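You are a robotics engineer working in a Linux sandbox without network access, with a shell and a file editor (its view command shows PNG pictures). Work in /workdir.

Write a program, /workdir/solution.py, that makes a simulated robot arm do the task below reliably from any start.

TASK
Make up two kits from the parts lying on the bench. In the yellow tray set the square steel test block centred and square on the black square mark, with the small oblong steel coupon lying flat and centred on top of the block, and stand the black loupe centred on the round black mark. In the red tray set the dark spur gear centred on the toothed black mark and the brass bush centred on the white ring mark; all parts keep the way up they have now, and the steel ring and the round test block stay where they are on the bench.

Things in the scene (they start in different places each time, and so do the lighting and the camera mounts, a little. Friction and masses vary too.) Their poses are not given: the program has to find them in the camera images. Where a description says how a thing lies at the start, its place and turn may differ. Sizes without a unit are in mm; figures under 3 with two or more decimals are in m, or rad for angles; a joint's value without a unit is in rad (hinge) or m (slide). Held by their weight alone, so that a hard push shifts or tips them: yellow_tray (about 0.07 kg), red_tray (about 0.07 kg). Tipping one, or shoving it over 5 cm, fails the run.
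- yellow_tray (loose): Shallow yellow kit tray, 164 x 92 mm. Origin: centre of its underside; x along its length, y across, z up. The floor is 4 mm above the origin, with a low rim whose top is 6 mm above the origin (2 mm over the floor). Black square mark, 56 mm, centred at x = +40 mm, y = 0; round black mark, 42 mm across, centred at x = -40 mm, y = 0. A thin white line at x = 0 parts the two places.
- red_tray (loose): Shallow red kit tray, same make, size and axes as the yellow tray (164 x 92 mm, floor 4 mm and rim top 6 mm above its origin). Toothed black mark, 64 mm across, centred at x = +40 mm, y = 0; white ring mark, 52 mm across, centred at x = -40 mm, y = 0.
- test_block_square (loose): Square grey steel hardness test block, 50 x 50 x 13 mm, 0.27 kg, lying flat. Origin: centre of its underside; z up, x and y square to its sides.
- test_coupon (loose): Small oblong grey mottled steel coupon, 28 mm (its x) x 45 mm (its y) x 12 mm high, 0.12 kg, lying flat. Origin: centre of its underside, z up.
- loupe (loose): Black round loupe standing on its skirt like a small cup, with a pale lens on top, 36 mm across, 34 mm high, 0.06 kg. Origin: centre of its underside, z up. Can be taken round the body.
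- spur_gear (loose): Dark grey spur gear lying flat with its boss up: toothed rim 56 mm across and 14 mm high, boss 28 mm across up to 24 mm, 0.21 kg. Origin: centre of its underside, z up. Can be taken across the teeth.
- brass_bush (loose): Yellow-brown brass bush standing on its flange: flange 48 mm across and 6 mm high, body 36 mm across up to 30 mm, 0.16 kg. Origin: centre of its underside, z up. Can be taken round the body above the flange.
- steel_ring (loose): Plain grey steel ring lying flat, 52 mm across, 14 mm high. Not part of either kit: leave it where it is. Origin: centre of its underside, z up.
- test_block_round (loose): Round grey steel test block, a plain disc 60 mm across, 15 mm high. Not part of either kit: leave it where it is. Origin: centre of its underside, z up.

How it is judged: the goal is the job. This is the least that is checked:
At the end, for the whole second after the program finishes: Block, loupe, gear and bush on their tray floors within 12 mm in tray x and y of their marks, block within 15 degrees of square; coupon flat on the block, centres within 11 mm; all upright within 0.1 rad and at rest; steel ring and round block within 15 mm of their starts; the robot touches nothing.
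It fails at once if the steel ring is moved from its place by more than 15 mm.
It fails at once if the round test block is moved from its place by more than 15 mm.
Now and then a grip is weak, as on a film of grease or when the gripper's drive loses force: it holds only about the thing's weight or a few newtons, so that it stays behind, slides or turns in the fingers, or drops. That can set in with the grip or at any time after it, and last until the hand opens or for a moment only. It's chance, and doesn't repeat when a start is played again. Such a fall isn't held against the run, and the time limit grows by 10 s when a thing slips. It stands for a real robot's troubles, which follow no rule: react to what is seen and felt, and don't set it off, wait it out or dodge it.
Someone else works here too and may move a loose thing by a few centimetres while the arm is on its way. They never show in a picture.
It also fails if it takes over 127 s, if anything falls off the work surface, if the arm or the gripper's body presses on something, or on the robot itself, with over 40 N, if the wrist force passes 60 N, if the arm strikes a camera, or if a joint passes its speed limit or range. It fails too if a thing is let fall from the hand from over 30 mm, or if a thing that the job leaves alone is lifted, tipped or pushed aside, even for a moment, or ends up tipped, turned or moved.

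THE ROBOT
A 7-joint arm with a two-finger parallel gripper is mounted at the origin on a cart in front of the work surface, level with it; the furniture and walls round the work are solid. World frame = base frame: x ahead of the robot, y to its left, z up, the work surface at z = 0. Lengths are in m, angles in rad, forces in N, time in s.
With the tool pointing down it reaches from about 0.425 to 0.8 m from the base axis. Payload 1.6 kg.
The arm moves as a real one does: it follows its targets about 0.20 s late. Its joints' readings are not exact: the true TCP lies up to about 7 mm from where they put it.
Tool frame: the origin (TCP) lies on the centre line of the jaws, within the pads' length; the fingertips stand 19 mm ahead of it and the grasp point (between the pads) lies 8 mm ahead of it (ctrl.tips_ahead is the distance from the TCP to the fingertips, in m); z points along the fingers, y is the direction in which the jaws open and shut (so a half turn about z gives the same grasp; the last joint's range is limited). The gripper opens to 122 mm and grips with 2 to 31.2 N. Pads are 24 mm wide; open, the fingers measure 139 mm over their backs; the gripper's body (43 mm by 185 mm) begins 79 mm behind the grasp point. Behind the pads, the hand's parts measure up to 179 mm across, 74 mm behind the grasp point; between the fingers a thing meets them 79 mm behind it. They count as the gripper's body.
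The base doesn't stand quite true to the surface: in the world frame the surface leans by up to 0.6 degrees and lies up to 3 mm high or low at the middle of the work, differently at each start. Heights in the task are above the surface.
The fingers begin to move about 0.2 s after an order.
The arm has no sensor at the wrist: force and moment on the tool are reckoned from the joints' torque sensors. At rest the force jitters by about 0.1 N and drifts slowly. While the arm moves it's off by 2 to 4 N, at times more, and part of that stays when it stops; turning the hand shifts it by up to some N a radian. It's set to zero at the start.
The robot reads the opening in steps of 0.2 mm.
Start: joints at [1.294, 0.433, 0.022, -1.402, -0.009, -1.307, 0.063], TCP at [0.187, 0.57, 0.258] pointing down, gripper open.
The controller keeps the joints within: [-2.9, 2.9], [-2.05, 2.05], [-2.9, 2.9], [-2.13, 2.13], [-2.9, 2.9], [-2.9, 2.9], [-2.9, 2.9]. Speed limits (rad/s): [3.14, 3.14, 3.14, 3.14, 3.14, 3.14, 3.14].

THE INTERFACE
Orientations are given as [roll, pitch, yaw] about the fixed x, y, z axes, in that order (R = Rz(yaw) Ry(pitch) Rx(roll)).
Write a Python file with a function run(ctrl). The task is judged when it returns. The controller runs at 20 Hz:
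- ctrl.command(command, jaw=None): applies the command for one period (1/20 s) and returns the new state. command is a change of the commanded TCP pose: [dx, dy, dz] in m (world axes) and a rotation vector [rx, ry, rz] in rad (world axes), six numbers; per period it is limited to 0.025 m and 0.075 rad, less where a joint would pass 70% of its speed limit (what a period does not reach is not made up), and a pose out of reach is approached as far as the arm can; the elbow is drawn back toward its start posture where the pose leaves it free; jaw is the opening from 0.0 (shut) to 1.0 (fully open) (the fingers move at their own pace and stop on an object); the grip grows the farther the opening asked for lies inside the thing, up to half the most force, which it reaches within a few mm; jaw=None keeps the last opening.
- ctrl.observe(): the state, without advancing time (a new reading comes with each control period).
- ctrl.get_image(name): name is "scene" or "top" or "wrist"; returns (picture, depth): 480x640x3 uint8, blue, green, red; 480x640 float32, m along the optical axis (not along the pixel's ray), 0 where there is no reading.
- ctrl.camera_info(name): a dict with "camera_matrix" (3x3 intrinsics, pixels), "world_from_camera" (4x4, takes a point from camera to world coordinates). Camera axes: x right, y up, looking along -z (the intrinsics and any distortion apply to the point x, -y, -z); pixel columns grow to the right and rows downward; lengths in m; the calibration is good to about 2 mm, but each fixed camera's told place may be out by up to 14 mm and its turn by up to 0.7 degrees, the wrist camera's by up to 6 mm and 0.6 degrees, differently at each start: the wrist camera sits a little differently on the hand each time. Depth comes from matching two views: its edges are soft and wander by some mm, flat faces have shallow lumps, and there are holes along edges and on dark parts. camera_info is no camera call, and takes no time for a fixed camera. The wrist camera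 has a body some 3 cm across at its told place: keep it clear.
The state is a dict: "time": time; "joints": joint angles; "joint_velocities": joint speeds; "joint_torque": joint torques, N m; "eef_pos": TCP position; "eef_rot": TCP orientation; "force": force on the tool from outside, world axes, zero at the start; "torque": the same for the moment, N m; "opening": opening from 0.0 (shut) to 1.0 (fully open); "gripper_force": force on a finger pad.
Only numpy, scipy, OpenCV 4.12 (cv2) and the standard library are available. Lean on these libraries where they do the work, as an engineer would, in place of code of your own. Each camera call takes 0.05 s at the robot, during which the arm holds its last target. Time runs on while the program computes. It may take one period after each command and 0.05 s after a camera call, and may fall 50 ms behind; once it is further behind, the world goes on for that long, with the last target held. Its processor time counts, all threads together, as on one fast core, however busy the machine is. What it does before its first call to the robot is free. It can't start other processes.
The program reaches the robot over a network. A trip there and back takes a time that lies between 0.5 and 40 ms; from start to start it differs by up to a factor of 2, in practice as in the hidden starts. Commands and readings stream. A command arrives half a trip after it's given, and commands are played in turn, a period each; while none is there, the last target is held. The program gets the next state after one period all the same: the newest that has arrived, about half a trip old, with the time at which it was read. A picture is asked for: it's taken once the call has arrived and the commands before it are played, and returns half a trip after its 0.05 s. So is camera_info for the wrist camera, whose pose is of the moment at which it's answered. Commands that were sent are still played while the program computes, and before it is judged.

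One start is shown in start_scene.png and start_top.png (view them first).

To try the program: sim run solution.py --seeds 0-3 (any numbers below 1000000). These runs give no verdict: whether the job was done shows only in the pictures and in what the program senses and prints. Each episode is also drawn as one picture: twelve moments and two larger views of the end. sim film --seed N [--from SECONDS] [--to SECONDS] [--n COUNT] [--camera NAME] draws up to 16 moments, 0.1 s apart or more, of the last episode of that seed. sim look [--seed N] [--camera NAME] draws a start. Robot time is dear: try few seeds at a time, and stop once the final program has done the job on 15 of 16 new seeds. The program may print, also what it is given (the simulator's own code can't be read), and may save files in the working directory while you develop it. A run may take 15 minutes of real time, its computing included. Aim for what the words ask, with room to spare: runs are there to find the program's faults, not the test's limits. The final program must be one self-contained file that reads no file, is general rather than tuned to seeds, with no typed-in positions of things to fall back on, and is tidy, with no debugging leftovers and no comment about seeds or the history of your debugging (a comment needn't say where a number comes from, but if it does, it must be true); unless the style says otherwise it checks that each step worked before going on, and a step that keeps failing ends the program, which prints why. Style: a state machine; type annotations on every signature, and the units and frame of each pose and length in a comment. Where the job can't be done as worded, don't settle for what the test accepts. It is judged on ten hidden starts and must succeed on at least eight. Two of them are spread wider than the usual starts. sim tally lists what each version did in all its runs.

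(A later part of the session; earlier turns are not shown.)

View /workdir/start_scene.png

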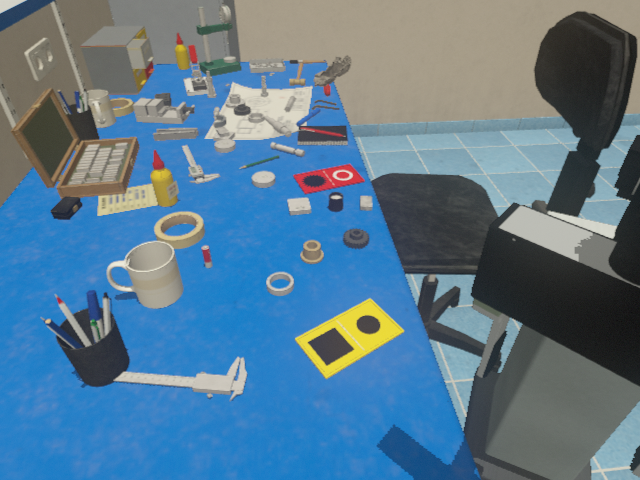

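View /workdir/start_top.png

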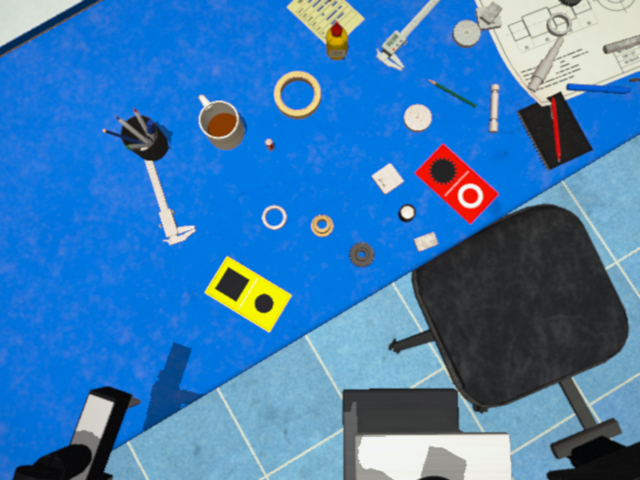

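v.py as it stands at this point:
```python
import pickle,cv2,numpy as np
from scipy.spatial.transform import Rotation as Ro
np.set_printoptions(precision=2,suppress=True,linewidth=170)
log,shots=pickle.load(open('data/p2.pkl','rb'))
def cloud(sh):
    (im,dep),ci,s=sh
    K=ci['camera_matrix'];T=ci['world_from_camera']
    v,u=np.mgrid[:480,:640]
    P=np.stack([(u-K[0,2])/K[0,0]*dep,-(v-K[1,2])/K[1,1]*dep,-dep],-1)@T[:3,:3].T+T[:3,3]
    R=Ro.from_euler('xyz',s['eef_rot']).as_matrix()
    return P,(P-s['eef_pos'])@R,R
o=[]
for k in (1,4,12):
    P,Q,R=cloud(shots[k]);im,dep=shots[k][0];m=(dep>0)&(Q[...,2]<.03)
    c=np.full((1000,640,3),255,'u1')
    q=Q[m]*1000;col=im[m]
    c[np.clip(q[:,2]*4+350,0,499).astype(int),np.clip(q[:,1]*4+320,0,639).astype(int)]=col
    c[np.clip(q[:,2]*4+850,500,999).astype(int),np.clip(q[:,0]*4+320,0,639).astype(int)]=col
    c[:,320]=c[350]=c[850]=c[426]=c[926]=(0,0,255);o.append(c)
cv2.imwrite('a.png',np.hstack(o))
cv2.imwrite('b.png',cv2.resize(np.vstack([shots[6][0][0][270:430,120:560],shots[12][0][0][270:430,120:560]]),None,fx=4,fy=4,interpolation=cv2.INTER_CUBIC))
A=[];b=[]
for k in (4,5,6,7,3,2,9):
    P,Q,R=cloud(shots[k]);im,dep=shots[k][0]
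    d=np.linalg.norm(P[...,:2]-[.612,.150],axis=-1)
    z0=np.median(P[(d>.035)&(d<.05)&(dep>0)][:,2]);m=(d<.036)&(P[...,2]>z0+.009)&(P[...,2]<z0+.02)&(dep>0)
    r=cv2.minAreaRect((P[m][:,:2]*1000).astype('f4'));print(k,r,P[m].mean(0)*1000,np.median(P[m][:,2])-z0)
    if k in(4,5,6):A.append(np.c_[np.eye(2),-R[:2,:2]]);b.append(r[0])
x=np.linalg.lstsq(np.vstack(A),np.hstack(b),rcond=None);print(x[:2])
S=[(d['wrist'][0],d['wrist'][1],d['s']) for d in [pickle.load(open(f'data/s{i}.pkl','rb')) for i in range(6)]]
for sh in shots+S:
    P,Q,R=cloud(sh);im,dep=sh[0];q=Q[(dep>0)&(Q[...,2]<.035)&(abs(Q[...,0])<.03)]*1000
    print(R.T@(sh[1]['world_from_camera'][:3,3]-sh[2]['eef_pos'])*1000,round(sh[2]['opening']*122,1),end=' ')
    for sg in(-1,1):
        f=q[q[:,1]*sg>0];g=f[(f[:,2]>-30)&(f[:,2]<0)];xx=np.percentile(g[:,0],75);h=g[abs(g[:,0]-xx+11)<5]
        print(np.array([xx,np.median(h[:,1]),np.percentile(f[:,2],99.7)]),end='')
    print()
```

```bash
cd /workdir; cat > solution.py <<'E'
"""Make up two kits: block, coupon and loupe in the yellow tray, gear and bush in the red.

The overhead camera finds the trays and the places worth a closer look. The wrist camera,
calibrated against the fingers, recognises the parts in a height map and guides each pick
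and set-down. The state machine is the class Job.

Units are m, rad, N and s throughout. Frames named in the comments:
  world   the robot's base frame; a yaw is a turn about its z axis
  tool    origin at the TCP, z along the fingers, y along the jaws, x toward the wrist camera
  tray    origin at a tray's centre, x along its length
  height  distance above the bench surface, which is not quite world z = 0
"""
import itertools
from dataclasses import dataclass, replace
from enum import Enum, auto
from typing import Any, Callable, Iterable, Optional

import cv2
import numpy as np
from scipy.optimize import least_squares
from scipy.spatial import cKDTree
from scipy.spatial.transform import Rotation

Array = np.ndarray


# ---------------------------------------------------------------- the task

@dataclass(frozen=True)
class Part:
    """A kit part. Its crown is its topmost face, by which it is recognised."""
    name: str
    crown: tuple[float, float]  # m, short and long side of the crown
    is_round: bool
    finish: str                 # colour of the crown's edge: steel, dark or brass
    tall: float                 # m, underside to crown
    radius: float               # m, of the circle round the whole part
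    width: float                # m, between the pads when held
    tip_level: float            # m, fingertips above the underside when held
    tray: str
    mark_x: float               # m, tray frame


BLOCK = Part("test block", (0.050, 0.050), False, "steel", 0.013, 0.035, 0.050, 0.0025, "yellow", 0.040)
COUPON = Part("coupon", (0.028, 0.045), False, "steel", 0.012, 0.027, 0.028, 0.0025, "yellow", 0.040)
LOUPE = Part("loupe", (0.036, 0.036), True, "dark", 0.034, 0.018, 0.036, 0.0050, "yellow", -0.040)
GEAR = Part("spur gear", (0.028, 0.028), True, "dark", 0.024, 0.028, 0.056, 0.0025, "red", 0.040)
BUSH = Part("brass bush", (0.036, 0.036), True, "brass", 0.030, 0.024, 0.036, 0.0095, "red", -0.040)
PARTS = (BLOCK, GEAR, BUSH, LOUPE, COUPON)  # in the order of work

TRAY_HALF = np.array([0.082, 0.046])  # m, tray frame
TRAY_FLOOR = 0.004                    # m, height
TRAY_RIM = 0.006                      # m, height
TIME_LIMIT = 127.0                    # s
SLIP_TIME = 10.0                      # s, granted for each slip
CYCLE_TIME = 14.0                     # s, allowed for moving one part
MAX_TRIES = 6                         # setbacks per part before giving up
CENTRED = 0.004                       # m, a part farther than this from its place is set again
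SQUARE = np.radians(5.0)              # rad, the same for the block's yaw
FLAT = 0.08                           # rad, the same for a part's tilt

# ---------------------------------------------------------------- the robot

START_TCP = (0.187, 0.570, 0.258)  # m, world: the controller's target at the start
REACH = (0.43, 0.79)               # m, from the base axis
JAW_SPAN = 0.122                   # m, full opening
TIPS = 0.019                       # m, tool z of the fingertips
PAD_HEEL = -0.031                  # m, tool z of the pads' rear edge
PAD_HALF = 0.012                   # m, tool x of a finger's side
FINGER_THICK = 0.010               # m, along tool y
BODY_HALF = np.array([0.022, 0.093])  # m, tool x and y of the gripper's body
BODY_LEVEL = 0.080                 # m, the body's underside above the fingertips
CAMERA_AHEAD = 0.082               # m, tool x of the wrist camera
CAMERA_LEVEL = 0.125               # m, its underside above the fingertips
MAX_TWIST = 1.75                   # rad, hand yaw away from the radial direction
JAW_ROOM = 0.018                   # m, opening beyond a part's width when going round it
SQUEEZE = 0.010                    # m, opening asked for inside a part
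FIRM_GRIP = 8.0                    # N, least pad force of a sound grip
BUMP_FORCE = 9.0                   # N, rise in world z force that stops a descent
TOUCH_FORCE = 3.0                  # N, rise in world z force that means a part has landed

SEARCH_HEIGHT = 0.160  # m, height of the fingertips for a wide view
LOOK_HEIGHT = 0.070    # m, height of the fingertips for a close view
CARRY_HEIGHT = 0.048   # m, height of a carried part's underside
CELL = 0.001           # m, side of a height map cell
MAP_ORIGIN = np.array([-0.3, -1.1])  # m, world x and y of the bench map's first cell
MAP_SHAPE = (1500, 2300)             # cells along world x and y
WINDOW = 500                         # cells, side of the patch that one wrist view maps


class JobError(Exception):
    """The job cannot go on."""


# ---------------------------------------------------------------- geometry

def wrap(angle: float, period: float = 2 * np.pi) -> float:
    return (angle + period / 2) % period - period / 2


def turn(yaw: float) -> Array:
    return np.array([[np.cos(yaw), -np.sin(yaw)], [np.sin(yaw), np.cos(yaw)]])


def azimuth(xy: Array) -> float:
    """World yaw of the line from the base axis to xy (m, world)."""
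    return float(np.arctan2(xy[1], xy[0]))


def within_reach(xy: Array) -> Array:
    """The reachable point nearest to xy (both m, world)."""
    distance = np.linalg.norm(xy)
    return xy * np.clip(distance, *REACH) / distance


def box_distance(points: Array, half: Array) -> Array:
    """Signed distance (m) of points from a rectangle, both given in the rectangle's frame."""
    beyond = np.abs(points) - half
    return np.linalg.norm(np.maximum(beyond, 0), axis=-1) + np.minimum(beyond.max(axis=-1), 0)


def curve(start: Array, end: Array, bow: Array, share: Array) -> Array:
    """Points on a parabola from start to end whose middle lies `bow` off the straight line."""
    share = share[:, None]
    return start + share * (end - start) + 4 * share * (1 - share) * bow


def fit_plane(xy: Array, z: Array, bands: Iterable[float]) -> Array:
    """(a, b, c) of z = a x + b y + c, refitted to the points within ever narrower bands (m)."""
    design = np.c_[xy, np.ones(len(z))]
    plane = np.array([0.0, 0.0, np.median(z)])
    for band in bands:
        near = np.abs(design @ plane - z) < band
        if near.sum() >= 10:
            plane = np.linalg.lstsq(design[near], z[near], rcond=None)[0]
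    return plane


@dataclass(frozen=True)
class Pose:
    xy: Array          # m, world
    yaw: float         # rad, world: along a tray's length, or a part's short side
    base: float = 0.0  # m, height of the underside
    tilt: float = 0.0  # rad, from the bench's normal

    def to_world(self, local: Array) -> Array:
        return np.asarray(local) @ turn(self.yaw).T + self.xy

    def to_local(self, world: Array) -> Array:
        return (world - self.xy) @ turn(self.yaw)


def bounding_box(xy: Array) -> tuple[Pose, Array]:
    """The least rectangle round points (m, world): its pose, and its short and long side (m)."""
    centre, sides, degrees = cv2.minAreaRect((xy / CELL).astype(np.float32))
    yaw = np.radians(degrees) + (np.pi / 2 if sides[0] > sides[1] else 0.0)
    return Pose(np.array(centre) * CELL, yaw), np.sort(sides) * CELL


# ---------------------------------------------------------------- motion

class Arm:
    """Smooth moves of the downward-pointing hand."""

    def __init__(self, ctrl: Any) -> None:
        self.ctrl = ctrl
        self.state = ctrl.observe()
        self.target = np.array([*START_TCP, self.state["eef_rot"][2]])  # world: TCP (m), yaw (rad)
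        self.jaw = JAW_SPAN                                             # m, opening asked for

    @property
    def tcp(self) -> Array:
        """m, world."""
        return np.asarray(self.state["eef_pos"])

    @property
    def yaw(self) -> float:
        """rad, world: the commanded direction of tool x."""
        return float(self.target[3])

    @property
    def rotation(self) -> Array:
        """World from tool."""
        return Rotation.from_euler("xyz", self.state["eef_rot"]).as_matrix()

    @property
    def opening(self) -> float:
        """m, between the pads."""
        return self.state["opening"] * JAW_SPAN

    @property
    def lift_force(self) -> float:
        """N, world z, on the tool."""
        return float(self.state["force"][2])

    def step(self, target: Optional[Array] = None) -> None:
        """Play one period toward target (world: TCP in m, yaw in rad), or hold still."""
        change = np.zeros(4) if target is None else target - self.target
        change /= max(1.0, np.linalg.norm(change[:3]) / 0.024, abs(change[3]) / 0.074)
        self.state = self.ctrl.command([*change[:3], 0.0, 0.0, change[3]], self.jaw / JAW_SPAN)
        self.target = self.target + change

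    def move(self, xy: Array, z: float, yaw: float, speed: float = 0.35,
             bow: Optional[Array] = None, stop: Optional[Callable[[], bool]] = None) -> bool:
        """Take the TCP to xy, z (m, world) at up to speed (m/s); False if `stop` cut it short."""
        start, end = self.target.copy(), np.array([*xy, z, yaw])
        sideways = np.zeros(4) if bow is None else np.array([*bow, 0.0, 0.0])
        length = np.linalg.norm((end - start)[:3]) + np.linalg.norm(sideways)
        swing = abs(yaw - start[3])
        seconds = max(np.pi / 2 * max(length / speed, swing / 1.35), 1.8 * np.sqrt(length), 0.1)
        shares = (1 - np.cos(np.linspace(0, np.pi, int(np.ceil(seconds * 20)) + 1)[1:])) / 2
        for waypoint in curve(start, end, sideways, shares):
            self.step(waypoint)
            if stop and stop():
                return False
        return True

    def settle(self, tolerance: float = 0.004, stop: Optional[Callable[[], bool]] = None) -> bool:
        """Come to rest, trimming out a lasting error over tolerance (m); False if `stop` fired."""
        for period in range(1, 37):
            before = self.tcp
            self.step()
            if stop and stop():
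                return False
            error = np.array([*(self.target[:3] - self.tcp), wrap(self.yaw - self.state["eef_rot"][2])])
            resting = period >= 5 and np.linalg.norm(self.tcp - before) < 0.0006
            if resting and np.linalg.norm(error[:3]) < tolerance and abs(error[3]) < 0.015:
                break
            if resting and period % 14 == 0:
                self.target = self.target - error
                self.step(self.target + error)
        return True

    def rise(self, z: float, speed: float = 0.2) -> None:
        """Go straight up to z (m, world), unless already above it."""
        if z > self.target[2] + 0.003:
            self.move(self.target[:2], z, self.yaw, speed)

    def descend(self, xy: Array, z: float, yaw: float, speed: float, tolerance: float) -> bool:
        """Like move and settle, but on bumping into something back off and return False."""
        free = self.lift_force

        def bumped() -> bool:
            return self.lift_force - free > BUMP_FORCE

        if self.move(xy, z, yaw, speed, stop=bumped) and self.settle(tolerance, bumped):
            return True
        for _ in range(6):
            self.step(np.array([*self.target[:2], max(self.target[2], self.tcp[2] + 0.001), self.yaw]))
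        return False

    def touch_down(self, lowest: float) -> bool:
        """Creep down until something is felt; False if nothing is by z = lowest (m, world)."""
        forces = [self.lift_force]
        while self.target[2] > lowest:
            self.step(self.target - [0.0, 0.0, 0.0006, 0.0])
            forces.append(self.lift_force)
            if len(forces) > 4 and min(forces[-2:]) - np.median(forces[:-2]) > TOUCH_FORCE:
                self.step(np.array([*self.target[:2], self.tcp[2] - 0.0003, self.yaw]))
                return True
        return False

    def set_jaw(self, opening: float) -> None:
        """Ask for an opening (m) and wait for the fingers to stop."""
        self.jaw = opening
        readings = []
        while len(readings) < 8 or (np.ptp(readings[-3:]) > 0.0003 and len(readings) < 40):
            self.step()
            readings.append(self.opening)


# ---------------------------------------------------------------- vision

def grow(mask: Array, pixels: int) -> Array:
    return cv2.dilate(mask.astype(np.uint8), np.ones((2 * pixels + 1,) * 2, np.uint8)) > 0


def colour_mask(hsv: Array, colour: str) -> Array:
    """Pixels that have the colour of the bench mat or of a tray, lit or in shadow."""
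    hue, spread = {"mat": (108, 12), "yellow": (29, 6), "red": (0, 9)}[colour]
    matching = np.abs(wrap(np.arange(256) - hue, 180)) <= spread
    return matching[hsv[..., 0]] & (hsv[..., 1] > 90) & (hsv[..., 2] > 45)


def finish_of(pixels: Array) -> set[str]:
    """The finishes that BGR pixels could show; shaded steel and lit dark parts look alike."""
    blue, _, red = np.median(pixels, axis=0)
    if red > 55 and red - blue > 0.25 * red:
        return {"brass"}
    return {finish for finish, fits in (("steel", red > 45), ("dark", red < 170)) if fits}


def pixel_rays(matrix: Array) -> Array:
    """For each pixel, the camera-frame point at a depth of 1 m."""
    rows, columns = np.mgrid[:480, :640]
    return np.dstack([(columns - matrix[0][2]) / matrix[0][0], (matrix[1][2] - rows) / matrix[1][1],
                      -np.ones(rows.shape)]).astype(np.float32)


class View:
    """One picture as world points, with the bench plane fitted to the mat in it."""

    def __init__(self, picture: Array, depth: Array, rays: Array, rotation: Array, eye: Array,
                 hidden: Array) -> None:
        self.picture = picture
        self.hsv = cv2.cvtColor(picture, cv2.COLOR_BGR2HSV)
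        self.depth = cv2.medianBlur(depth, 5)                       # m, along the optical axis
        self.eye = eye.astype(np.float32)                           # m, world
        self.rays = cv2.transform(rays, rotation)                   # world, per m of depth
        self.points = self.rays * self.depth[..., None] + self.eye  # m, world
        self.valid = (self.depth > 0) & ~hidden
        self.mat = colour_mask(self.hsv, "mat") & self.valid & (np.abs(self.points[..., 2]) < 0.05)
        sample = self.points[::5, ::5][self.mat[::5, ::5]]
        if len(sample) < 100:
            raise JobError("the bench is not in view")
        self.plane = fit_plane(sample[:, :2], sample[:, 2], (0.02, 0.006, 0.003))  # m, world
        self.up = np.array([-self.plane[0], -self.plane[1], 1.0], np.float32)
        self.heights = self.points @ self.up - np.float32(self.plane[2])           # m

    def on_level(self, pixels: Array, height: float) -> Array:
        """Where the rays of the masked pixels reach a height (m): x and y in m, world."""
        rays = self.rays[pixels]
        depth = (height + self.plane[2] - self.eye @ self.up) / (rays @ self.up)
        return self.eye[:2] + rays[:, :2] * depth[:, None]

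    def patches(self, mask: Array, least: int, most: int) -> list[Array]:
        """Masks of the connected patches that have between least and most pixels."""
        count, labels, stats, _ = cv2.connectedComponentsWithStats(mask.astype(np.uint8))
        return [labels == n for n in range(1, count) if least <= stats[n, cv2.CC_STAT_AREA] <= most]


class OverheadView(View):
    """The whole bench, good to a few centimetres."""

    def __init__(self, ctrl: Any) -> None:
        info = ctrl.camera_info("top")
        pose = np.asarray(info["world_from_camera"])
        picture, depth = ctrl.get_image("top")
        super().__init__(picture, depth, pixel_rays(info["camera_matrix"]), pose[:3, :3], pose[:3, 3],
                         np.zeros(depth.shape, bool))

    def find_tray(self, colour: str) -> Optional[Pose]:
        """The tray-sized patch of that colour; its +x end is the one with more black."""
        for patch in self.patches(colour_mask(self.hsv, colour) | self.divider(colour), 1000, 6000):
            box, sides = bounding_box(self.on_level(patch, TRAY_FLOOR))
            if np.abs(sides - 2 * TRAY_HALF[::-1]).max() < 0.016:
                tray = replace(box, yaw=box.yaw + np.pi / 2)
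                around = grow(patch, 16)
                local = tray.to_local(self.on_level(around, TRAY_FLOOR))
                ahead, behind = (self.picture[around][np.abs(local - [x, 0]).max(axis=1) < 0.028, 2].mean()
                                 for x in (0.040, -0.040))
                return tray if ahead < behind else replace(tray, yaw=tray.yaw + np.pi)
        return None

    def divider(self, colour: str) -> Array:
        """The thin gaps in a colour, such as the white line between a tray's halves."""
        mask = colour_mask(self.hsv, colour).astype(np.uint8)
        return cv2.morphologyEx(mask, cv2.MORPH_BLACKHAT, np.ones((5, 5), np.uint8)) > 0

    def small_things(self) -> list[Array]:
        """Centres (m, world) of the part-sized things within reach."""
        foreign = ~colour_mask(self.hsv, "mat") & ~(self.valid & (self.heights < -0.01))
        centres = [self.on_level(patch, 0.015).mean(axis=0) for patch in self.patches(foreign, 100, 2000)]
        return [xy for xy in centres if np.linalg.norm(xy - within_reach(xy)) < 0.07]


class WristCamera:
    """The wrist camera and its mount, corrected so that the fingers appear where they are."""

    def __init__(self, arm: Arm) -> None:
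        info = arm.ctrl.camera_info("wrist")
        arm.state = arm.ctrl.observe()
        pose = np.asarray(info["world_from_camera"])
        self.matrix = np.asarray(info["camera_matrix"])
        self.rays = pixel_rays(self.matrix)
        self.rotation = arm.rotation.T @ pose[:3, :3]        # tool from camera
        self.eye = arm.rotation.T @ (pose[:3, 3] - arm.tcp)  # m, tool
        errors = [self.finger_error(*arm.ctrl.get_image("wrist"), arm.opening) for _ in range(3)]
        error = np.median(errors, axis=0)                    # m, tool
        if not np.linalg.norm(error) < 0.015:
            raise JobError("the wrist camera does not show the fingers where they should be")
        self.eye = self.eye - error

    def finger_error(self, picture: Array, depth: Array, opening: float) -> Array:
        """Seen less true place (m, tool) of the fingers' sides (x), pads (y) and pad heels (z)."""
        points = (self.rays * depth[..., None])[depth > 0] @ self.rotation.T + self.eye
        grey = cv2.cvtColor(picture, cv2.COLOR_BGR2GRAY)[depth > 0]
        errors = []
        for pad_y in (-opening / 2, opening / 2):
            finger = (np.abs(points - [0.0, pad_y, -0.025]) < [0.03, 0.02, 0.025]).all(axis=1)
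            if finger.sum() < 500:
                raise JobError("the wrist camera does not show the fingers")
            (x, y, z), shade = points[finger].T, grey[finger].astype(float)
            side = np.percentile(x[z > -0.025], 75)
            inner = np.abs(x - side + PAD_HALF) < 0.006
            pad = np.median(y[inner & (z > -0.022)])
            # The heel is the step from grey finger to black pad, where the running sum peaks.
            strip = np.flatnonzero(inner & (np.abs(z - PAD_HEEL) < 0.014))
            strip = strip[np.argsort(z[strip])]
            heel = z[strip[np.argmax(np.cumsum(shade[strip] - shade[strip].mean()))]]
            errors.append([side - PAD_HALF, pad - pad_y, heel - PAD_HEEL])
        return np.mean(errors, axis=0)

    def hand_mask(self, opening: float) -> Array:
        """The pixels covered by the hand at an opening (m), and the picture's margin."""
        mask = np.zeros(self.rays.shape[:2], np.uint8)
        pad = opening / 2
        finger = ((-PAD_HALF, PAD_HALF), (pad, pad + FINGER_THICK), (-0.065, TIPS))  # m, tool
        knuckle = ((-0.021, 0.021), (pad, pad + 0.032), (-0.085, -0.058))            # m, tool
        for box, side in itertools.product((finger, knuckle), (-1, 1)):
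            corners = np.array(list(itertools.product(*box))) * [1, side, 1]
            seen = ((corners - self.eye) @ self.rotation * [1, -1, -1]) @ self.matrix.T
            cv2.fillConvexPoly(mask, cv2.convexHull(np.int32(np.rint(seen[:, :2] / seen[:, 2:]))), 1)
        mask[0] = mask[-8:] = mask[:, 0] = mask[:, -1] = 1
        return grow(mask, 4)


class WristView(View):
    """A picture from the resting hand, laid out as a height map of the bench beneath it."""

    def __init__(self, arm: Arm, camera: WristCamera) -> None:
        picture, depth = arm.ctrl.get_image("wrist")
        arm.state = arm.ctrl.observe()
        hidden = camera.hand_mask(arm.opening)
        super().__init__(picture, depth, camera.rays, arm.rotation @ camera.rotation,
                         arm.tcp + arm.rotation @ camera.eye, hidden)
        self.tcp = arm.tcp                                              # m, world
        self.tips = float(self.tcp @ self.up - self.plane[2] - TIPS)    # m, height
        self.first = np.int32(((self.tcp + self.eye)[:2] / 2 - MAP_ORIGIN) / CELL) - WINDOW // 2
        self.origin = MAP_ORIGIN + self.first * CELL                    # m, world: cell (0, 0)

        # Each cell keeps its highest pixel: height and pixel number are packed into one key.
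        pixels = np.flatnonzero(self.valid & (self.heights > -0.01))
        i, j = np.rint((self.points.reshape(-1, 3)[pixels, :2] - self.origin) / CELL).astype(int).T
        inside = (i >= 0) & (i < WINDOW) & (j >= 0) & (j < WINDOW)
        keys = ((self.heights.ravel()[pixels] + 0.02) * 1e5).astype(np.int64) * depth.size + pixels
        highest = np.zeros(WINDOW * WINDOW, np.int64)
        np.maximum.at(highest, (i * WINDOW + j)[inside], keys[inside])
        source = (highest % depth.size).reshape(WINDOW, WINDOW)
        seen = source > 0
        steep = cv2.morphologyEx(self.depth, cv2.MORPH_GRADIENT, np.ones((3, 3), np.uint8)) > 0.003
        self.relief = np.where(seen, self.heights.ravel()[source], 0)  # m, height of each cell
        self.colours = picture.reshape(-1, 3)[source]
        self.sure = seen & ~steep.ravel()[source]          # not in the smear of a depth edge
        self.cut = seen & grow(hidden, 2).ravel()[source]  # bordering on what the view misses

    def find_parts(self) -> list[tuple[Part, Pose]]:
        """The parts that stand in full view, best match first."""
        return self.match_crowns(self.relief, PARTS, np.arange(0.008, 0.056, 0.002), 0.0045, self.cut)

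    def find_held(self, part: Part) -> Optional[Pose]:
        """The part between the fingers, if it still shows its crown."""
        between = np.zeros(self.relief.shape, np.uint8)
        row, column = np.rint((self.tcp[:2] - self.origin) / CELL).astype(int).tolist()
        cv2.circle(between, (column, row), int((part.radius + 0.012) / CELL), 1, -1)
        levels = self.tips + np.arange(-0.008, part.tall, 0.002)
        found = self.match_crowns(self.relief * between, (part,), levels, 0.007, np.zeros_like(self.cut))
        return found[0][1] if found else None

    def match_crowns(self, relief: Array, parts: Iterable[Part], levels: Array, slack: float,
                     cut: Array) -> list[tuple[Part, Pose]]:
        """Slice the relief at each level (m, height); match outlines to crowns within slack (m)."""
        closed = cv2.morphologyEx(relief, cv2.MORPH_CLOSE, np.ones((3, 3), np.uint8))
        closed = cv2.medianBlur(closed, 3)
        matches = []
        for level in levels:
            outlines, _ = cv2.findContours(np.uint8(closed > level), cv2.RETR_EXTERNAL, cv2.CHAIN_APPROX_SIMPLE)
            for outline in outlines:
                if cv2.contourArea(outline) < 350:
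                    continue
                hull = cv2.convexHull(outline)
                sides = np.sort(cv2.minAreaRect(hull)[1])
                is_round = cv2.contourArea(hull) < 0.87 * sides.prod()
                for part in parts:
                    misfit = np.abs(sides * CELL - part.crown).max()
                    if misfit < slack and (is_round == part.is_round or not cut.any()):
                        pose = self.measure_crown(part, hull, level, cut)
                        if pose is not None:
                            below_crown = pose.base + part.tall - level
                            matches.append((misfit + 0.5 * abs(below_crown - 0.003), part, pose))
        return [(part, pose) for _, part, pose in sorted(matches, key=lambda match: match[0])]

    def measure_crown(self, part: Part, hull: Array, level: float, cut: Array) -> Optional[Pose]:
        """The pose of the part whose crown has this outline (cells), if colour and height agree."""
        column, row, columns, rows = cv2.boundingRect(hull)
        filled = np.zeros((rows + 2, columns + 2), np.uint8)
        cv2.fillConvexPoly(filled, hull - np.int32([column - 1, row - 1]), 1)
        inset = cv2.distanceTransform(filled, cv2.DIST_L2, 3)[filled > 0] * CELL  # m, from the outline
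        cells = np.argwhere(filled) + [row - 1, column - 1]
        index = tuple(cells.T)
        xy, heights = self.origin + cells * CELL, self.relief[index]
        edge = (inset > 0.0015) & (inset < (0.0042 if part is LOUPE else 0.007)) & (heights > level)
        if cut[index].sum() > 3 or edge.sum() < 60 or part.finish not in finish_of(self.colours[index][edge]):
            return None
        local = xy - xy.mean(axis=0)
        plane = fit_plane(local[edge], heights[edge], (0.005, 0.003, 0.0015, 0.001))
        crown = heights > local @ plane[:2] + plane[2] - 0.0025
        base = float(plane[2] - part.tall)
        if base < -0.003 or crown.sum() < 60:
            return None
        return replace(bounding_box(xy[crown])[0], base=base, tilt=float(np.arctan(np.hypot(*plane[:2]))))

    def find_tray(self, colour: str, prior: Pose) -> Optional[Pose]:
        """Fit the tray's silhouette to as much of its border with the mat as is in view."""
        tray = colour_mask(self.hsv, colour) & self.valid & (np.abs(self.heights - TRAY_FLOOR) < 0.006)
        tray = grow(~grow(~tray, 1), 1)
        border = tray & grow(~tray, 1) & grow(self.mat & (self.heights < 0.0025), 5)
        foot, lip = (self.on_level(border, height)[::3] for height in (0.0, TRAY_RIM))
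        near = np.linalg.norm(foot - prior.xy, axis=1) < 0.18
        foot, lip = foot[near], lip[near]
        if len(foot) < 50:
            return None

        def misfit(guess: Array) -> Array:
            pose = Pose(guess[:2], guess[2])
            return np.minimum(box_distance(pose.to_local(foot), TRAY_HALF),
                              box_distance(pose.to_local(lip), TRAY_HALF))

        box = bounding_box(lip)[0]
        guesses = ([*prior.xy, prior.yaw], [*box.xy, prior.yaw + wrap(box.yaw - prior.yaw, np.pi / 2)])
        fit = min((least_squares(misfit, guess, loss="cauchy", f_scale=0.002, x_scale=[1, 1, 15], max_nfev=40)
                   for guess in guesses), key=lambda result: result.cost)
        pose = Pose(fit.x[:2], float(fit.x[2]))
        fitting = np.abs(fit.fun) < 0.0025
        inward = TRAY_HALF - np.abs(pose.to_local(lip[fitting]))
        on_side_and_end = (inward > 0.008).sum(axis=0)
        return pose if fitting.mean() > 0.65 and on_side_and_end.min() >= 8 else None


# ---------------------------------------------------------------- planning

class Bench:
    """What stands where on the bench: tall things from overhead, the rest from wrist views."""

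    def __init__(self, view: OverheadView, hand: Array) -> None:
        self.outline = cv2.convexHull(view.points[view.mat & (np.abs(view.heights) < 0.005)][:, :2].copy())
        self.plane = np.zeros(3)                        # m, world: z = a x + b y + c near the hand
        self.relief = np.zeros(MAP_SHAPE, np.float32)   # m, height of each cell
        tall = view.valid & (view.heights > 0.04) & (np.linalg.norm(view.points[..., :2] - hand, axis=2) > 0.2)
        cells = np.int32((view.points[tall][:, :2] - MAP_ORIGIN) / CELL)
        np.maximum.at(self.relief, tuple(np.clip(cells, 0, np.array(MAP_SHAPE) - 1).T), view.heights[tall])
        self.relief = cv2.dilate(self.relief, np.ones((9, 9), np.uint8))

    def update(self, view: WristView, holding: bool) -> None:
        """Take in a wrist view, leaving out a part in the hand."""
        self.plane = np.array([0.0, 0.0, view.plane @ [*view.tcp[:2], 1.0]])
        sure = view.sure.copy()
        if holding:
            i, j = np.int32((view.tcp[:2] - view.origin) / CELL)
            hand = np.s_[i - 50:i + 50, j - 50:j + 50]
            sure[hand] &= view.relief[hand] < TRAY_RIM
        i, j = view.first
        self.relief[i:i + WINDOW, j:j + WINDOW][sure] = view.relief[sure]

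    def erase(self, xy: Array, radius: float) -> None:
        """Forget what stood within radius (m) of xy (m, world)."""
        i, j = np.int32((xy - MAP_ORIGIN) / CELL).tolist()
        cv2.circle(self.relief, (j, i), int(radius / CELL), 0.0, -1)

    def tcp_z(self, tips: float) -> float:
        """World z (m) of the TCP with the fingertips at a height (m)."""
        return float(self.plane[2] + tips + TIPS)

    def obstacles(self, above: float) -> tuple[Array, Array]:
        """Points (m, world) of everything over a height (m), and their heights."""
        coarse = self.relief[::3, ::3]
        return MAP_ORIGIN + np.argwhere(coarse > above) * 3 * CELL, coarse[coarse > above]

    def inland(self, points: Array) -> Array:
        """Distance (m) of points (m, world) inside the bench's edge."""
        return np.array([cv2.pointPolygonTest(self.outline, point, True) for point in points.tolist()])

    def safe_height(self, route: Array, radius: float) -> float:
        """Least height (m) at which the hand, radius (m) wide at its tips, clears a route (m, world)."""
        points, heights = self.obstacles(0.03)
        distance = cKDTree(route).query(points)[0]
        return 0.01 + max(heights[distance < radius].max(initial=0.0),
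                          heights[distance < BODY_HALF[1] + 0.03].max(initial=0.0) - BODY_LEVEL)

    def best_bow(self, start: Array, end: Array, radius: float) -> Array:
        """Sideways bow (m, world) that best keeps a load of this radius (m) over bare bench."""
        things = cKDTree(self.obstacles(0.009)[0])
        across = turn(azimuth(end - start))[:, 1]

        def cost(offset: float) -> float:
            route = curve(start, end, offset * across, np.linspace(0, 1, 25))
            crowded = np.clip((radius + 0.012 - things.query(route)[0]) / 0.02, 0, 1)
            brink = np.clip((0.07 - self.inland(route)) / 0.02, 0, None)
            beyond = np.linalg.norm(route - [within_reach(xy) for xy in route], axis=1) / 0.005
            return float(np.mean(crowded + brink + beyond) + abs(offset))

        widest = min(0.12, 0.5 * np.linalg.norm(end - start))
        return min(np.linspace(-widest, widest, 13), key=cost) * across

    def best_yaw(self, part: Part, pose: Pose, period: Optional[float], now: float) -> tuple[float, float]:
        """Hand yaw (rad, world) for a part at pose, and the room (m) it leaves round the hand.

        The yaw is pose.yaw plus a multiple of period (rad), or any if period is None.
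        """
        points, heights = self.obstacles(max(0.0075, pose.base + part.tip_level - 0.001))
        local = pose.to_local(points)
        distance = np.linalg.norm(local, axis=1)
        outside = distance - part.radius if part.is_round else box_distance(local, np.array(part.crown) / 2)
        others = (outside > 0.004) & (distance < 0.16)
        points, over_tips = points[others], heights[others] - pose.base - part.tip_level
        fingers = np.array([PAD_HALF, (part.width + JAW_ROOM) / 2 + FINGER_THICK])  # m, tool
        radial = azimuth(pose.xy)

        def room(yaw: float) -> float:
            seen = Pose(pose.xy, yaw).to_local(points)
            gaps = (box_distance(seen, fingers),
                    box_distance(seen[over_tips > BODY_LEVEL - 0.015], BODY_HALF + 0.008),
                    np.linalg.norm(seen[over_tips > CAMERA_LEVEL - 0.015] - [CAMERA_AHEAD, 0], axis=1) - 0.035)
            return float(np.concatenate(gaps).min(initial=0.015))

        def cost(yaw: float) -> float:
            return 0.6 * abs(yaw - now) + abs(yaw - radial) - 250 * room(yaw)

        step = period or np.pi / 18
        nearest = radial + wrap((pose.yaw if period else now) - radial, step)
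        yaws = nearest + step * np.arange(-12, 13)
        yaw = float(min(yaws[np.abs(yaws - radial) <= MAX_TWIST], key=cost))
        return yaw, room(yaw)

    def free_spot(self, near: Array, trays: Iterable[Pose]) -> Pose:
        """A roomy place on the bare bench close to near (m, world)."""
        offsets = np.mgrid[-0.2:0.2:0.02, -0.2:0.2:0.02].reshape(2, -1).T
        spots = np.array([within_reach(near + offset) for offset in offsets])
        room = np.min([cKDTree(self.obstacles(0.004)[0]).query(spots)[0], self.inland(spots),
                       *(box_distance(tray.to_local(spots), TRAY_HALF) for tray in trays)], axis=0)
        best = spots[np.argmax(np.minimum(room, 0.06) - 0.05 * np.linalg.norm(spots - near, axis=1))]
        return Pose(best, azimuth(best))


# ---------------------------------------------------------------- the state machine

class State(Enum):
    SELECT = auto()    # decide what to do next
    SEARCH = auto()    # find the part from high up
    APPROACH = auto()  # line the open hand up just over it
    GRASP = auto()     # go down round it and grip
    LIFT = auto()      # raise it and see that it came along
    CARRY = auto()     # take it to above its place
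    LOWER = auto()     # line it up and bring it almost down
    RELEASE = auto()   # land it by touch and let go
    INSPECT = auto()   # measure the parts in a tray against their marks
    DONE = auto()


class Job:
    """Each state is the method of the same name, which returns the next state."""

    def __init__(self, ctrl: Any) -> None:
        self.arm = Arm(ctrl)
        overhead, self.trays = self.survey(ctrl)
        self.spots = overhead.small_things()      # m, world: where parts may lie
        self.bench = Bench(overhead, self.arm.tcp[:2])
        self.camera = WristCamera(self.arm)
        self.poses: dict[Part, Pose] = {}         # where each part was last seen
        self.kitted: set[Part] = set()            # seen to be in place
        self.unchecked: set[str] = set()          # trays not inspected since the last set-down
        self.setbacks = dict.fromkeys(PARTS, 0)
        self.deadline = TIME_LIMIT                # s
        self.part = PARTS[0]                      # the part being worked on
        self.parking: Optional[Pose] = None       # where it goes if it must first make way
        self.stack = Pose(np.array([BLOCK.mark_x, 0.0]), 0.0)  # the block's pose in the tray frame
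        self.grip_width = 0.0                     # m, opening when the grip closed
        self.landing = 0.0                        # m, height of the surface under the held part

    @staticmethod
    def survey(ctrl: Any) -> tuple[OverheadView, dict[str, Pose]]:
        for _ in range(MAX_TRIES):
            view = OverheadView(ctrl)
            trays = {colour: view.find_tray(colour) for colour in ("yellow", "red")}
            if all(trays.values()):
                return view, trays
        raise JobError("the overhead camera does not show both trays")

    def work(self) -> None:
        state = State.SELECT
        while state is not State.DONE:
            state = getattr(self, state.name.lower())()

    # ---- helpers

    def report(self, message: str) -> None:
        print(f"{self.arm.state['time']:6.1f} s  {message}")

    def setback(self, reason: str, then: State) -> State:
        """Count a failed step against the present part, and give up if they keep coming."""
        self.report(f"{self.part.name}: {reason}")
        self.setbacks[self.part] += 1
        if self.setbacks[self.part] > MAX_TRIES and then is not State.RELEASE:
            raise JobError(f"the {self.part.name} keeps failing: {reason}")
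        return then

    def look(self, holding: bool = False) -> tuple[WristView, dict[Part, Pose]]:
        """Take a wrist picture, and note the obstacles and the standing parts in it."""
        view = WristView(self.arm, self.camera)
        self.bench.update(view, holding)
        found: dict[Part, Pose] = {}
        for part, pose in ([] if holding else view.find_parts()):
            if np.linalg.norm(pose.xy - within_reach(pose.xy)) < 0.06:
                found.setdefault(part, pose)
        self.poses.update(found)
        return view, found

    def locate_tray(self, view: WristView) -> bool:
        """Update the pose of the present part's tray, if the view shows enough of it."""
        tray = view.find_tray(self.part.tray, self.trays[self.part.tray])
        if tray is not None:
            self.trays[self.part.tray] = tray
        return tray is not None

    def travel(self, xy: Array, tips: float, yaw: float) -> None:
        """Bring the empty hand to rest over xy (m, world), its tips at least at that height (m)."""
        route = np.linspace(self.arm.target[:2], xy, 30)
        clear = max(LOOK_HEIGHT, self.bench.safe_height(route, self.arm.jaw / 2 + 0.03))
        self.arm.rise(self.bench.tcp_z(clear))
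        middle = route.mean(axis=0)
        self.arm.move(xy, self.bench.tcp_z(max(tips, clear)), yaw, bow=within_reach(middle) - middle)
        self.arm.settle()

    def place_of(self, part: Part) -> Pose:
        """Where a part belongs, by the latest sight of its tray."""
        tray = self.trays[part.tray]
        if part is COUPON:
            return Pose(tray.to_world(self.stack.xy), tray.yaw + self.stack.yaw, TRAY_FLOOR + BLOCK.tall)
        return Pose(tray.to_world([part.mark_x, 0.0]), tray.yaw, TRAY_FLOOR)

    def hand_empty(self) -> bool:
        """Whether the fingers have closed all the way that was asked, with nothing to stop them."""
        return self.arm.opening < self.arm.jaw + 0.001

    def dropped(self) -> State:
        self.deadline += SLIP_TIME
        self.poses[self.part] = replace(self.poses[self.part], xy=self.arm.tcp[:2])
        self.arm.settle()
        return self.setback("slipped out of the fingers", State.SEARCH)

    # ---- states

    def select(self) -> State:
        waiting = [part for part in PARTS if part not in self.kitted]
        spare = self.deadline - self.arm.state["time"]
        if not waiting:
            if not self.unchecked or spare < 6.0:
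                return State.DONE
            self.part = next(part for part in PARTS if part.tray in self.unchecked)
            return State.INSPECT
        if spare < CYCLE_TIME:
            raise JobError(f"no time is left for the {waiting[0].name}")
        self.part, self.parking = waiting[0], None
        if self.part not in self.poses:
            return State.SEARCH
        coupon = self.poses.get(COUPON)
        if self.part is BLOCK and coupon and coupon.base > BLOCK.tall - 0.003 \
                and np.linalg.norm(coupon.xy - self.poses[BLOCK].xy) < BLOCK.radius:
            self.part, self.parking = COUPON, self.bench.free_spot(coupon.xy, self.trays.values())
            self.kitted.discard(COUPON)
        return State.APPROACH

    def search(self) -> State:
        self.arm.jaw = JAW_SPAN
        spots = [*self.spots, *(tray.xy for tray in self.trays.values())]
        first = self.poses[self.part].xy if self.part in self.poses else np.median(spots, axis=0)
        around = [first + 0.08 * turn(azimuth(first) + angle)[:, 0] for angle in (np.pi, 1.0, -1.0)]
        visited: list[Array] = []
        for spot in (first, *around, *spots):
            if all(np.linalg.norm(spot - other) > 0.06 for other in visited):
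                visited.append(spot)
                yaw = azimuth(spot)
                self.travel(within_reach(spot - 0.03 * turn(yaw)[:, 0]), SEARCH_HEIGHT, yaw)
                if self.part in self.look()[1]:
                    return State.APPROACH
        raise JobError(f"the {self.part.name} is not to be seen upright within reach")

    def approach(self) -> State:
        arm, part = self.arm, self.part
        arm.jaw = part.width + JAW_ROOM
        period = None if part.is_round else np.pi / 2 if part is BLOCK else np.pi
        pose = self.poses[part]
        yaw, room = self.bench.best_yaw(part, pose, period, arm.yaw)
        for _ in range(3):
            self.travel(pose.xy, max(LOOK_HEIGHT, pose.base + part.tall + 0.03), yaw)
            pose = self.look()[1].get(part)
            if pose is None:
                return self.setback("not where it was last seen", State.SEARCH)
            yaw, room = self.bench.best_yaw(part, pose, period, arm.yaw)
            if np.linalg.norm(pose.xy - arm.tcp[:2]) < 0.01 and abs(yaw - arm.yaw) < 0.2:
                break
        arm.jaw -= float(np.clip(2 * (0.003 - room), 0.0, JAW_ROOM - 0.009))
        if not arm.descend(pose.xy, self.bench.tcp_z(pose.base + part.tall + 0.012), yaw, 0.12, 0.003):
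            return self.setback("bumped into something above it", State.APPROACH)
        close = self.look()[1].get(part)
        if close is None or np.linalg.norm(close.xy - pose.xy) > 0.005:
            return self.setback("moved while the hand came down", State.APPROACH)
        return State.GRASP

    def grasp(self) -> State:
        arm, part, pose = self.arm, self.part, self.poses[self.part]
        yaw = arm.yaw if part.is_round else arm.yaw + wrap(pose.yaw - arm.yaw, np.pi / 2)
        tips = max(pose.base, 0.0) + part.tip_level
        fingers = Pose(pose.xy, yaw).to_world(np.array([[0.0, 1.0], [0.0, -1.0]]) * arm.jaw / 2)
        if any(np.abs(box_distance(tray.to_local(fingers), TRAY_HALF)).min() < 0.014 for tray in self.trays.values()):
            tips = max(tips, TRAY_RIM + 0.0015)
        if not arm.descend(pose.xy, self.bench.tcp_z(tips), yaw, 0.06, 0.0015):
            return self.setback("the fingers met something on the way down", State.APPROACH)
        arm.set_jaw(part.width - SQUEEZE)
        self.grip_width, force = arm.opening, arm.state["gripper_force"]
        if abs(self.grip_width - part.width) > 0.005 or force < FIRM_GRIP:
            arm.set_jaw(part.width + JAW_ROOM)
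            return self.setback(f"poor grip, {self.grip_width * 1e3:.1f} mm at {force:.1f} N", State.APPROACH)
        self.landing = max(pose.base, 0.0)
        return State.LIFT

    def lift(self) -> State:
        arm, part = self.arm, self.part
        self.bench.erase(self.poses[part].xy, part.radius + 0.005)
        arm.rise(self.bench.tcp_z(max(CARRY_HEIGHT, self.landing + 0.02) + part.tip_level), 0.12)
        arm.settle()
        if self.hand_empty():
            return self.dropped()
        held = self.look(holding=True)[0].find_held(part)
        sunk = arm.tcp[2] - self.bench.tcp_z(held.base + part.tip_level) if held else 0.0
        if held is None or held.tilt > 0.2 or sunk > 0.7 * (part.tall - part.tip_level):
            arm.descend(arm.target[:2], self.bench.tcp_z(self.landing + 0.025), arm.yaw, 0.05, 0.004)
            return self.setback("slid or turned in the fingers", State.RELEASE)
        return State.CARRY

    def carry(self) -> State:
        arm, part = self.arm, self.part
        goal = self.parking or self.place_of(part)
        yaw, _ = self.bench.best_yaw(part, goal, None if part.is_round else np.pi / 2, arm.yaw)
        bow = self.bench.best_bow(arm.target[:2], goal.xy, part.radius)
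        route = curve(arm.target[:2], goal.xy, bow, np.linspace(0, 1, 30))
        z = self.bench.tcp_z(max(CARRY_HEIGHT, self.bench.safe_height(route, part.radius + 0.025)) + part.tip_level)
        arm.rise(z, 0.12)
        if not (arm.move(goal.xy, z, yaw, 0.25, bow, self.hand_empty) and arm.settle(stop=self.hand_empty)):
            return self.dropped()
        return State.LOWER

    def lower(self) -> State:
        arm, part = self.arm, self.part
        view, _ = self.look(holding=True)
        held = view.find_held(part)
        located = self.parking is not None or self.locate_tray(view)
        arm.step()
        if self.hand_empty():
            return self.dropped()
        if not located or (self.setbacks[part] >= MAX_TRIES and self.parking is None):
            self.report(f"{part.name}: no steady sight of its tray, setting it aside")
            self.parking = self.bench.free_spot(arm.tcp[:2], self.trays.values())
            return State.CARRY
        goal = self.parking or self.place_of(part)
        self.landing = goal.base
        if np.linalg.norm(goal.xy - arm.tcp[:2]) > 0.012:
            return self.setback("its tray is not where it was last seen", State.CARRY)
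        if held is None:
            arm.descend(goal.xy, self.bench.tcp_z(goal.base + 0.025), arm.yaw, 0.05, 0.004)
            return self.setback("turned in the fingers", State.RELEASE)

        swing = 0.0 if part.is_round else wrap(goal.yaw - arm.yaw, np.pi / 2)
        along_pads = Pose(view.tcp[:2], arm.yaw).to_local(held.xy)[0]  # m, tool x; the jaws centre y
        xy = goal.xy - along_pads * turn(arm.yaw + swing)[:, 0]
        hang = view.tips - held.base + part.radius * np.sin(held.tilt)  # m, lowest point below the tips
        if not arm.descend(xy, self.bench.tcp_z(goal.base + hang + 0.004), arm.yaw + swing, 0.07, 0.0015):
            return self.setback("met something above its place", State.RELEASE)
        if self.hand_empty():
            return self.dropped()
        if self.parking is None and self.locate_tray(self.look(holding=True)[0]) \
                and np.linalg.norm(self.place_of(part).xy - goal.xy) > CENTRED:
            return self.setback("its tray moved while the hand came down", State.CARRY)
        return State.RELEASE

    def release(self) -> State:
        arm, part = self.arm, self.part
        if self.hand_empty():
            return self.dropped()
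        if not arm.touch_down(self.bench.tcp_z(-0.004)):
            self.report(f"{part.name}: down at bench level with no touch felt")
        arm.set_jaw(part.width + JAW_ROOM - 0.006)
        self.poses[part] = Pose(arm.tcp[:2], arm.yaw, self.landing)
        arm.rise(self.bench.tcp_z(LOOK_HEIGHT))
        self.unchecked = set(self.trays)
        return State.INSPECT

    def inspect(self) -> State:
        colour = self.part.tray
        for tips, twist in ((LOOK_HEIGHT + 0.02, 0.0), (SEARCH_HEIGHT, 0.5)):
            centre = self.trays[colour].xy
            yaw = self.arm.yaw + twist * np.sign(azimuth(centre) - self.arm.yaw)
            self.arm.jaw = JAW_SPAN
            self.travel(within_reach(centre - 0.04 * turn(yaw)[:, 0]), tips, yaw)
            view, found = self.look()
            expected = [part for part in PARTS if part.tray == colour and (part in self.kitted or part is self.part)]
            located = self.locate_tray(view)
            if located and all(part in found for part in expected):
                break
        if not located:
            return self.setback("its tray is not to be seen", State.INSPECT)
        self.unchecked.discard(colour)
        if colour == BLOCK.tray and BLOCK in found:
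            tray, block = self.trays[colour], found[BLOCK]
            self.stack = Pose(tray.to_local(block.xy), wrap(block.yaw - tray.yaw, np.pi / 2))
        for self.part in expected:
            self.judge(found.get(self.part))
        return State.SELECT

    def judge(self, pose: Optional[Pose]) -> None:
        """Count the present part as kitted if, and only if, it is seen well set in its place."""
        part, goal = self.part, self.place_of(self.part)
        was_kitted = part in self.kitted
        self.kitted.discard(part)
        if pose is None:
            self.setback("not seen in its tray", State.SELECT)
            return
        off = np.linalg.norm(pose.xy - goal.xy)
        skew = abs(wrap(pose.yaw - goal.yaw, np.pi / 2)) if part is BLOCK else 0.0
        finding = f"{off * 1e3:.1f} mm off centre, skew {np.degrees(skew):.1f} deg, tilt {pose.tilt:.2f} rad"
        if off > CENTRED or skew > SQUARE or pose.tilt > FLAT or abs(pose.base - goal.base) > 0.004:
            self.setback(f"not in place: {finding}", State.SELECT)
            return
        self.kitted.add(part)
        if not was_kitted:
            self.report(f"{part.name}: in place, {finding}")


def run(ctrl: Any) -> None:
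    cv2.setNumThreads(1)
    try:
        job = Job(ctrl)
        job.work()
        job.report("both kits are made up")
    except JobError as error:
        print(f"Stopped: {error}")
E
cat > off.py <<'E'
import pickle,time,numpy as np,solution as S,cv2
cv2.setNumThreads(1)
np.set_printoptions(precision=1,suppress=True,linewidth=170)
class C:
    def __init__(s,sh,top=None): s.sh=sh;s.top=top
    def observe(s): return s.sh[2]
    def get_image(s,n): return s.sh[0] if n=='wrist' else s.top[0]
    def camera_info(s,n): return s.sh[1] if n=='wrist' else s.top[1]
f=lambda p:None if p is None else f"{p.xy*1e3} y{np.degrees(p.yaw):.1f} b{p.base*1e3:.1f} t{p.tilt:.3f}"
if __name__=='__main__':
  for i in range(5,-1,-1):
    d=pickle.load(open(f'data/s{i}.pkl','rb'));t=time.time();j=S.Job(C((*d['wrist'],d['s']),d['top']))
    print(i,round(time.time()-t,2),[f(p) for p in j.trays.values()],len(j.spots),j.camera.eye*1e3)
  log,shots=pickle.load(open('data/p2.pkl','rb'))
  for k,sh in enumerate(shots):
    j.arm.ctrl.sh=sh;t=time.time();v,fo=j.look();t1=time.time()
    print(k,round(t1-t,3),'tips',round(v.tips*1e3,1),[f(v.find_tray(c,j.trays[c])) for c in j.trays],round(time.time()-t1,3))
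    for p in S.PARTS:
        if p in fo: print('    ',p.name,f(fo[p]))
  cv2.imwrite('a.png',cv2.applyColorMap(np.clip(j.bench.relief[500:1400,800:1900]/.06*255,0,255).astype('u1'),2)[::-1,::-1])
E
python3 off.py
```

View /workdir/a.png

```text
5 0.33 ['[627.9  37.6] y412.8 b0.0 t0.000', '[429.  487.8] y406.0 b0.0 t0.000'] 9 [  78.9   -6.4 -134.7]
4 0.32 ['[476.6 422.5] y406.7 b0.0 t0.000', '[684.8 -21.2] y409.4 b0.0 t0.000'] 10 [  82.4   -4.8 -136.2]
3 0.29 ['[667.4 -65.6] y421.9 b0.0 t0.000', '[445.4 367. ] y409.8 b0.0 t0.000'] 10 [  82.8   -5.1 -129.5]
2 0.27 ['[484.9 343.3] y407.5 b0.0 t0.000', '[713.3 -87.4] y406.6 b0.0 t0.000'] 12 [  87.7   -5.5 -132.3]
1 0.28 ['[641.3 -27.2] y432.2 b0.0 t0.000', '[425.3 423.2] y416.7 b0.0 t0.000'] 16 [  85.7   -0.8 -130.6]
0 0.26 ['[479.9 375.9] y405.1 b0.0 t0.000', '[700.4 -48.6] y425.4 b0.0 t0.000'] 14 [  86.6   -6.7 -130.1]
0 0.066 tips 135.4 ['[471.7 381.9] y406.6 b0.0 t0.000', None] 0.04
     loupe [553.5 201.7] y39.8 b-1.1 t0.035
1 0.071 tips 54.9 ['[471.3 380.9] y406.4 b0.0 t0.000', None] 0.029
     brass bush [478.8 181.3] y135.0 b-0.2 t0.001
2 0.083 tips 77.4 ['[470.4 382. ] y406.6 b0.0 t0.000', None] 0.033
     brass bush [478.5 181.5] y90.0 b-0.1 t0.007
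     loupe [552.5 201. ] y180.0 b-0.4 t0.006
     coupon [608.2 156.3] y5.4 b-0.0 t0.007
3 0.081 tips 77.3 ['[470.8 381.7] y406.8 b0.0 t0.000', None] 0.041
     spur gear [619.   46.7] y161.6 b-0.3 t0.009
     brass bush [477.5 180.5] y90.0 b-0.2 t0.009
     loupe [553.  200.5] y135.0 b-0.5 t0.012
     coupon [608.4 155.5] y6.6 b-0.1 t0.005
4 0.068 tips 77.4 ['[469.8 381.3] y406.8 b0.0 t0.000', '[702.4 -42.5] y426.8 b0.0 t0.000'] 0.055
     test block [700.  179.7] y5.0 b-0.0 t0.000
     brass bush [478.8 179.3] y135.0 b-0.2 t0.003
     coupon [608.  154.7] y6.8 b-0.1 t0.009
5 0.075 tips 76.2 [None, '[701.5 -43.8] y426.8 b0.0 t0.000'] 0.028
     spur gear [617.5  45. ] y180.0 b-0.5 t0.018
     brass bush [477.  179.5] y90.0 b-0.1 t0.007
     loupe [551.  198.5] y135.0 b-0.3 t0.003
     coupon [606.7 154. ] y6.3 b-0.1 t0.003
6 0.066 tips 77.6 [None, '[703.6 -42.3] y426.9 b0.0 t0.000'] 0.045
     spur gear [619.3  45.3] y135.0 b-0.2 t0.009
     loupe [553. 199.] y90.0 b-0.7 t0.027
     coupon [608.6 153.9] y7.4 b-0.1 t0.004
7 0.084 tips 178.3 ['[470.3 381.4] y406.8 b0.0 t0.000', '[701.8 -40.2] y427.2 b0.0 t0.000'] 0.053
     test block [700.1 181.3] y6.3 b-0.1 t0.003
     spur gear [618.5  46.5] y135.0 b-0.6 t0.011
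     brass bush [478.5 180.4] y53.1 b-0.7 t0.006
     loupe [552.8 199.6] y65.6 b-1.6 t0.032
     coupon [607.7 156. ] y6.3 b-0.2 t0.008
8 0.061 tips 47.4 [None, '[702.3 -44. ] y426.8 b0.0 t0.000'] 0.031
     test block [700.2 178.7] y95.4 b-0.0 t0.005
     coupon [608. 153.] y5.4 b-0.1 t0.007
9 0.074 tips 77.9 [None, '[701.6 -39. ] y426.9 b0.0 t0.000'] 0.026
     test block [699.  180.8] y5.7 b0.0 t0.005
     spur gear [618.   46.5] y45.0 b-0.3 t0.015
     loupe [551.3 199.7] y45.0 b-0.5 t0.012
     coupon [607.1 155.4] y6.3 b-0.0 t0.005
10 0.051 tips 78.7 [None, '[700.8 -42.9] y426.7 b0.0 t0.000'] 0.025
11 0.058 tips 21.9 ['[470.5 378.7] y407.5 b0.0 t0.000', None] 0.031
     coupon [608.5 154.3] y5.4 b-0.1 t0.002
12 0.052 tips 0.6 ['[470.  379.9] y406.3 b0.0 t0.000', None] 0.031
```

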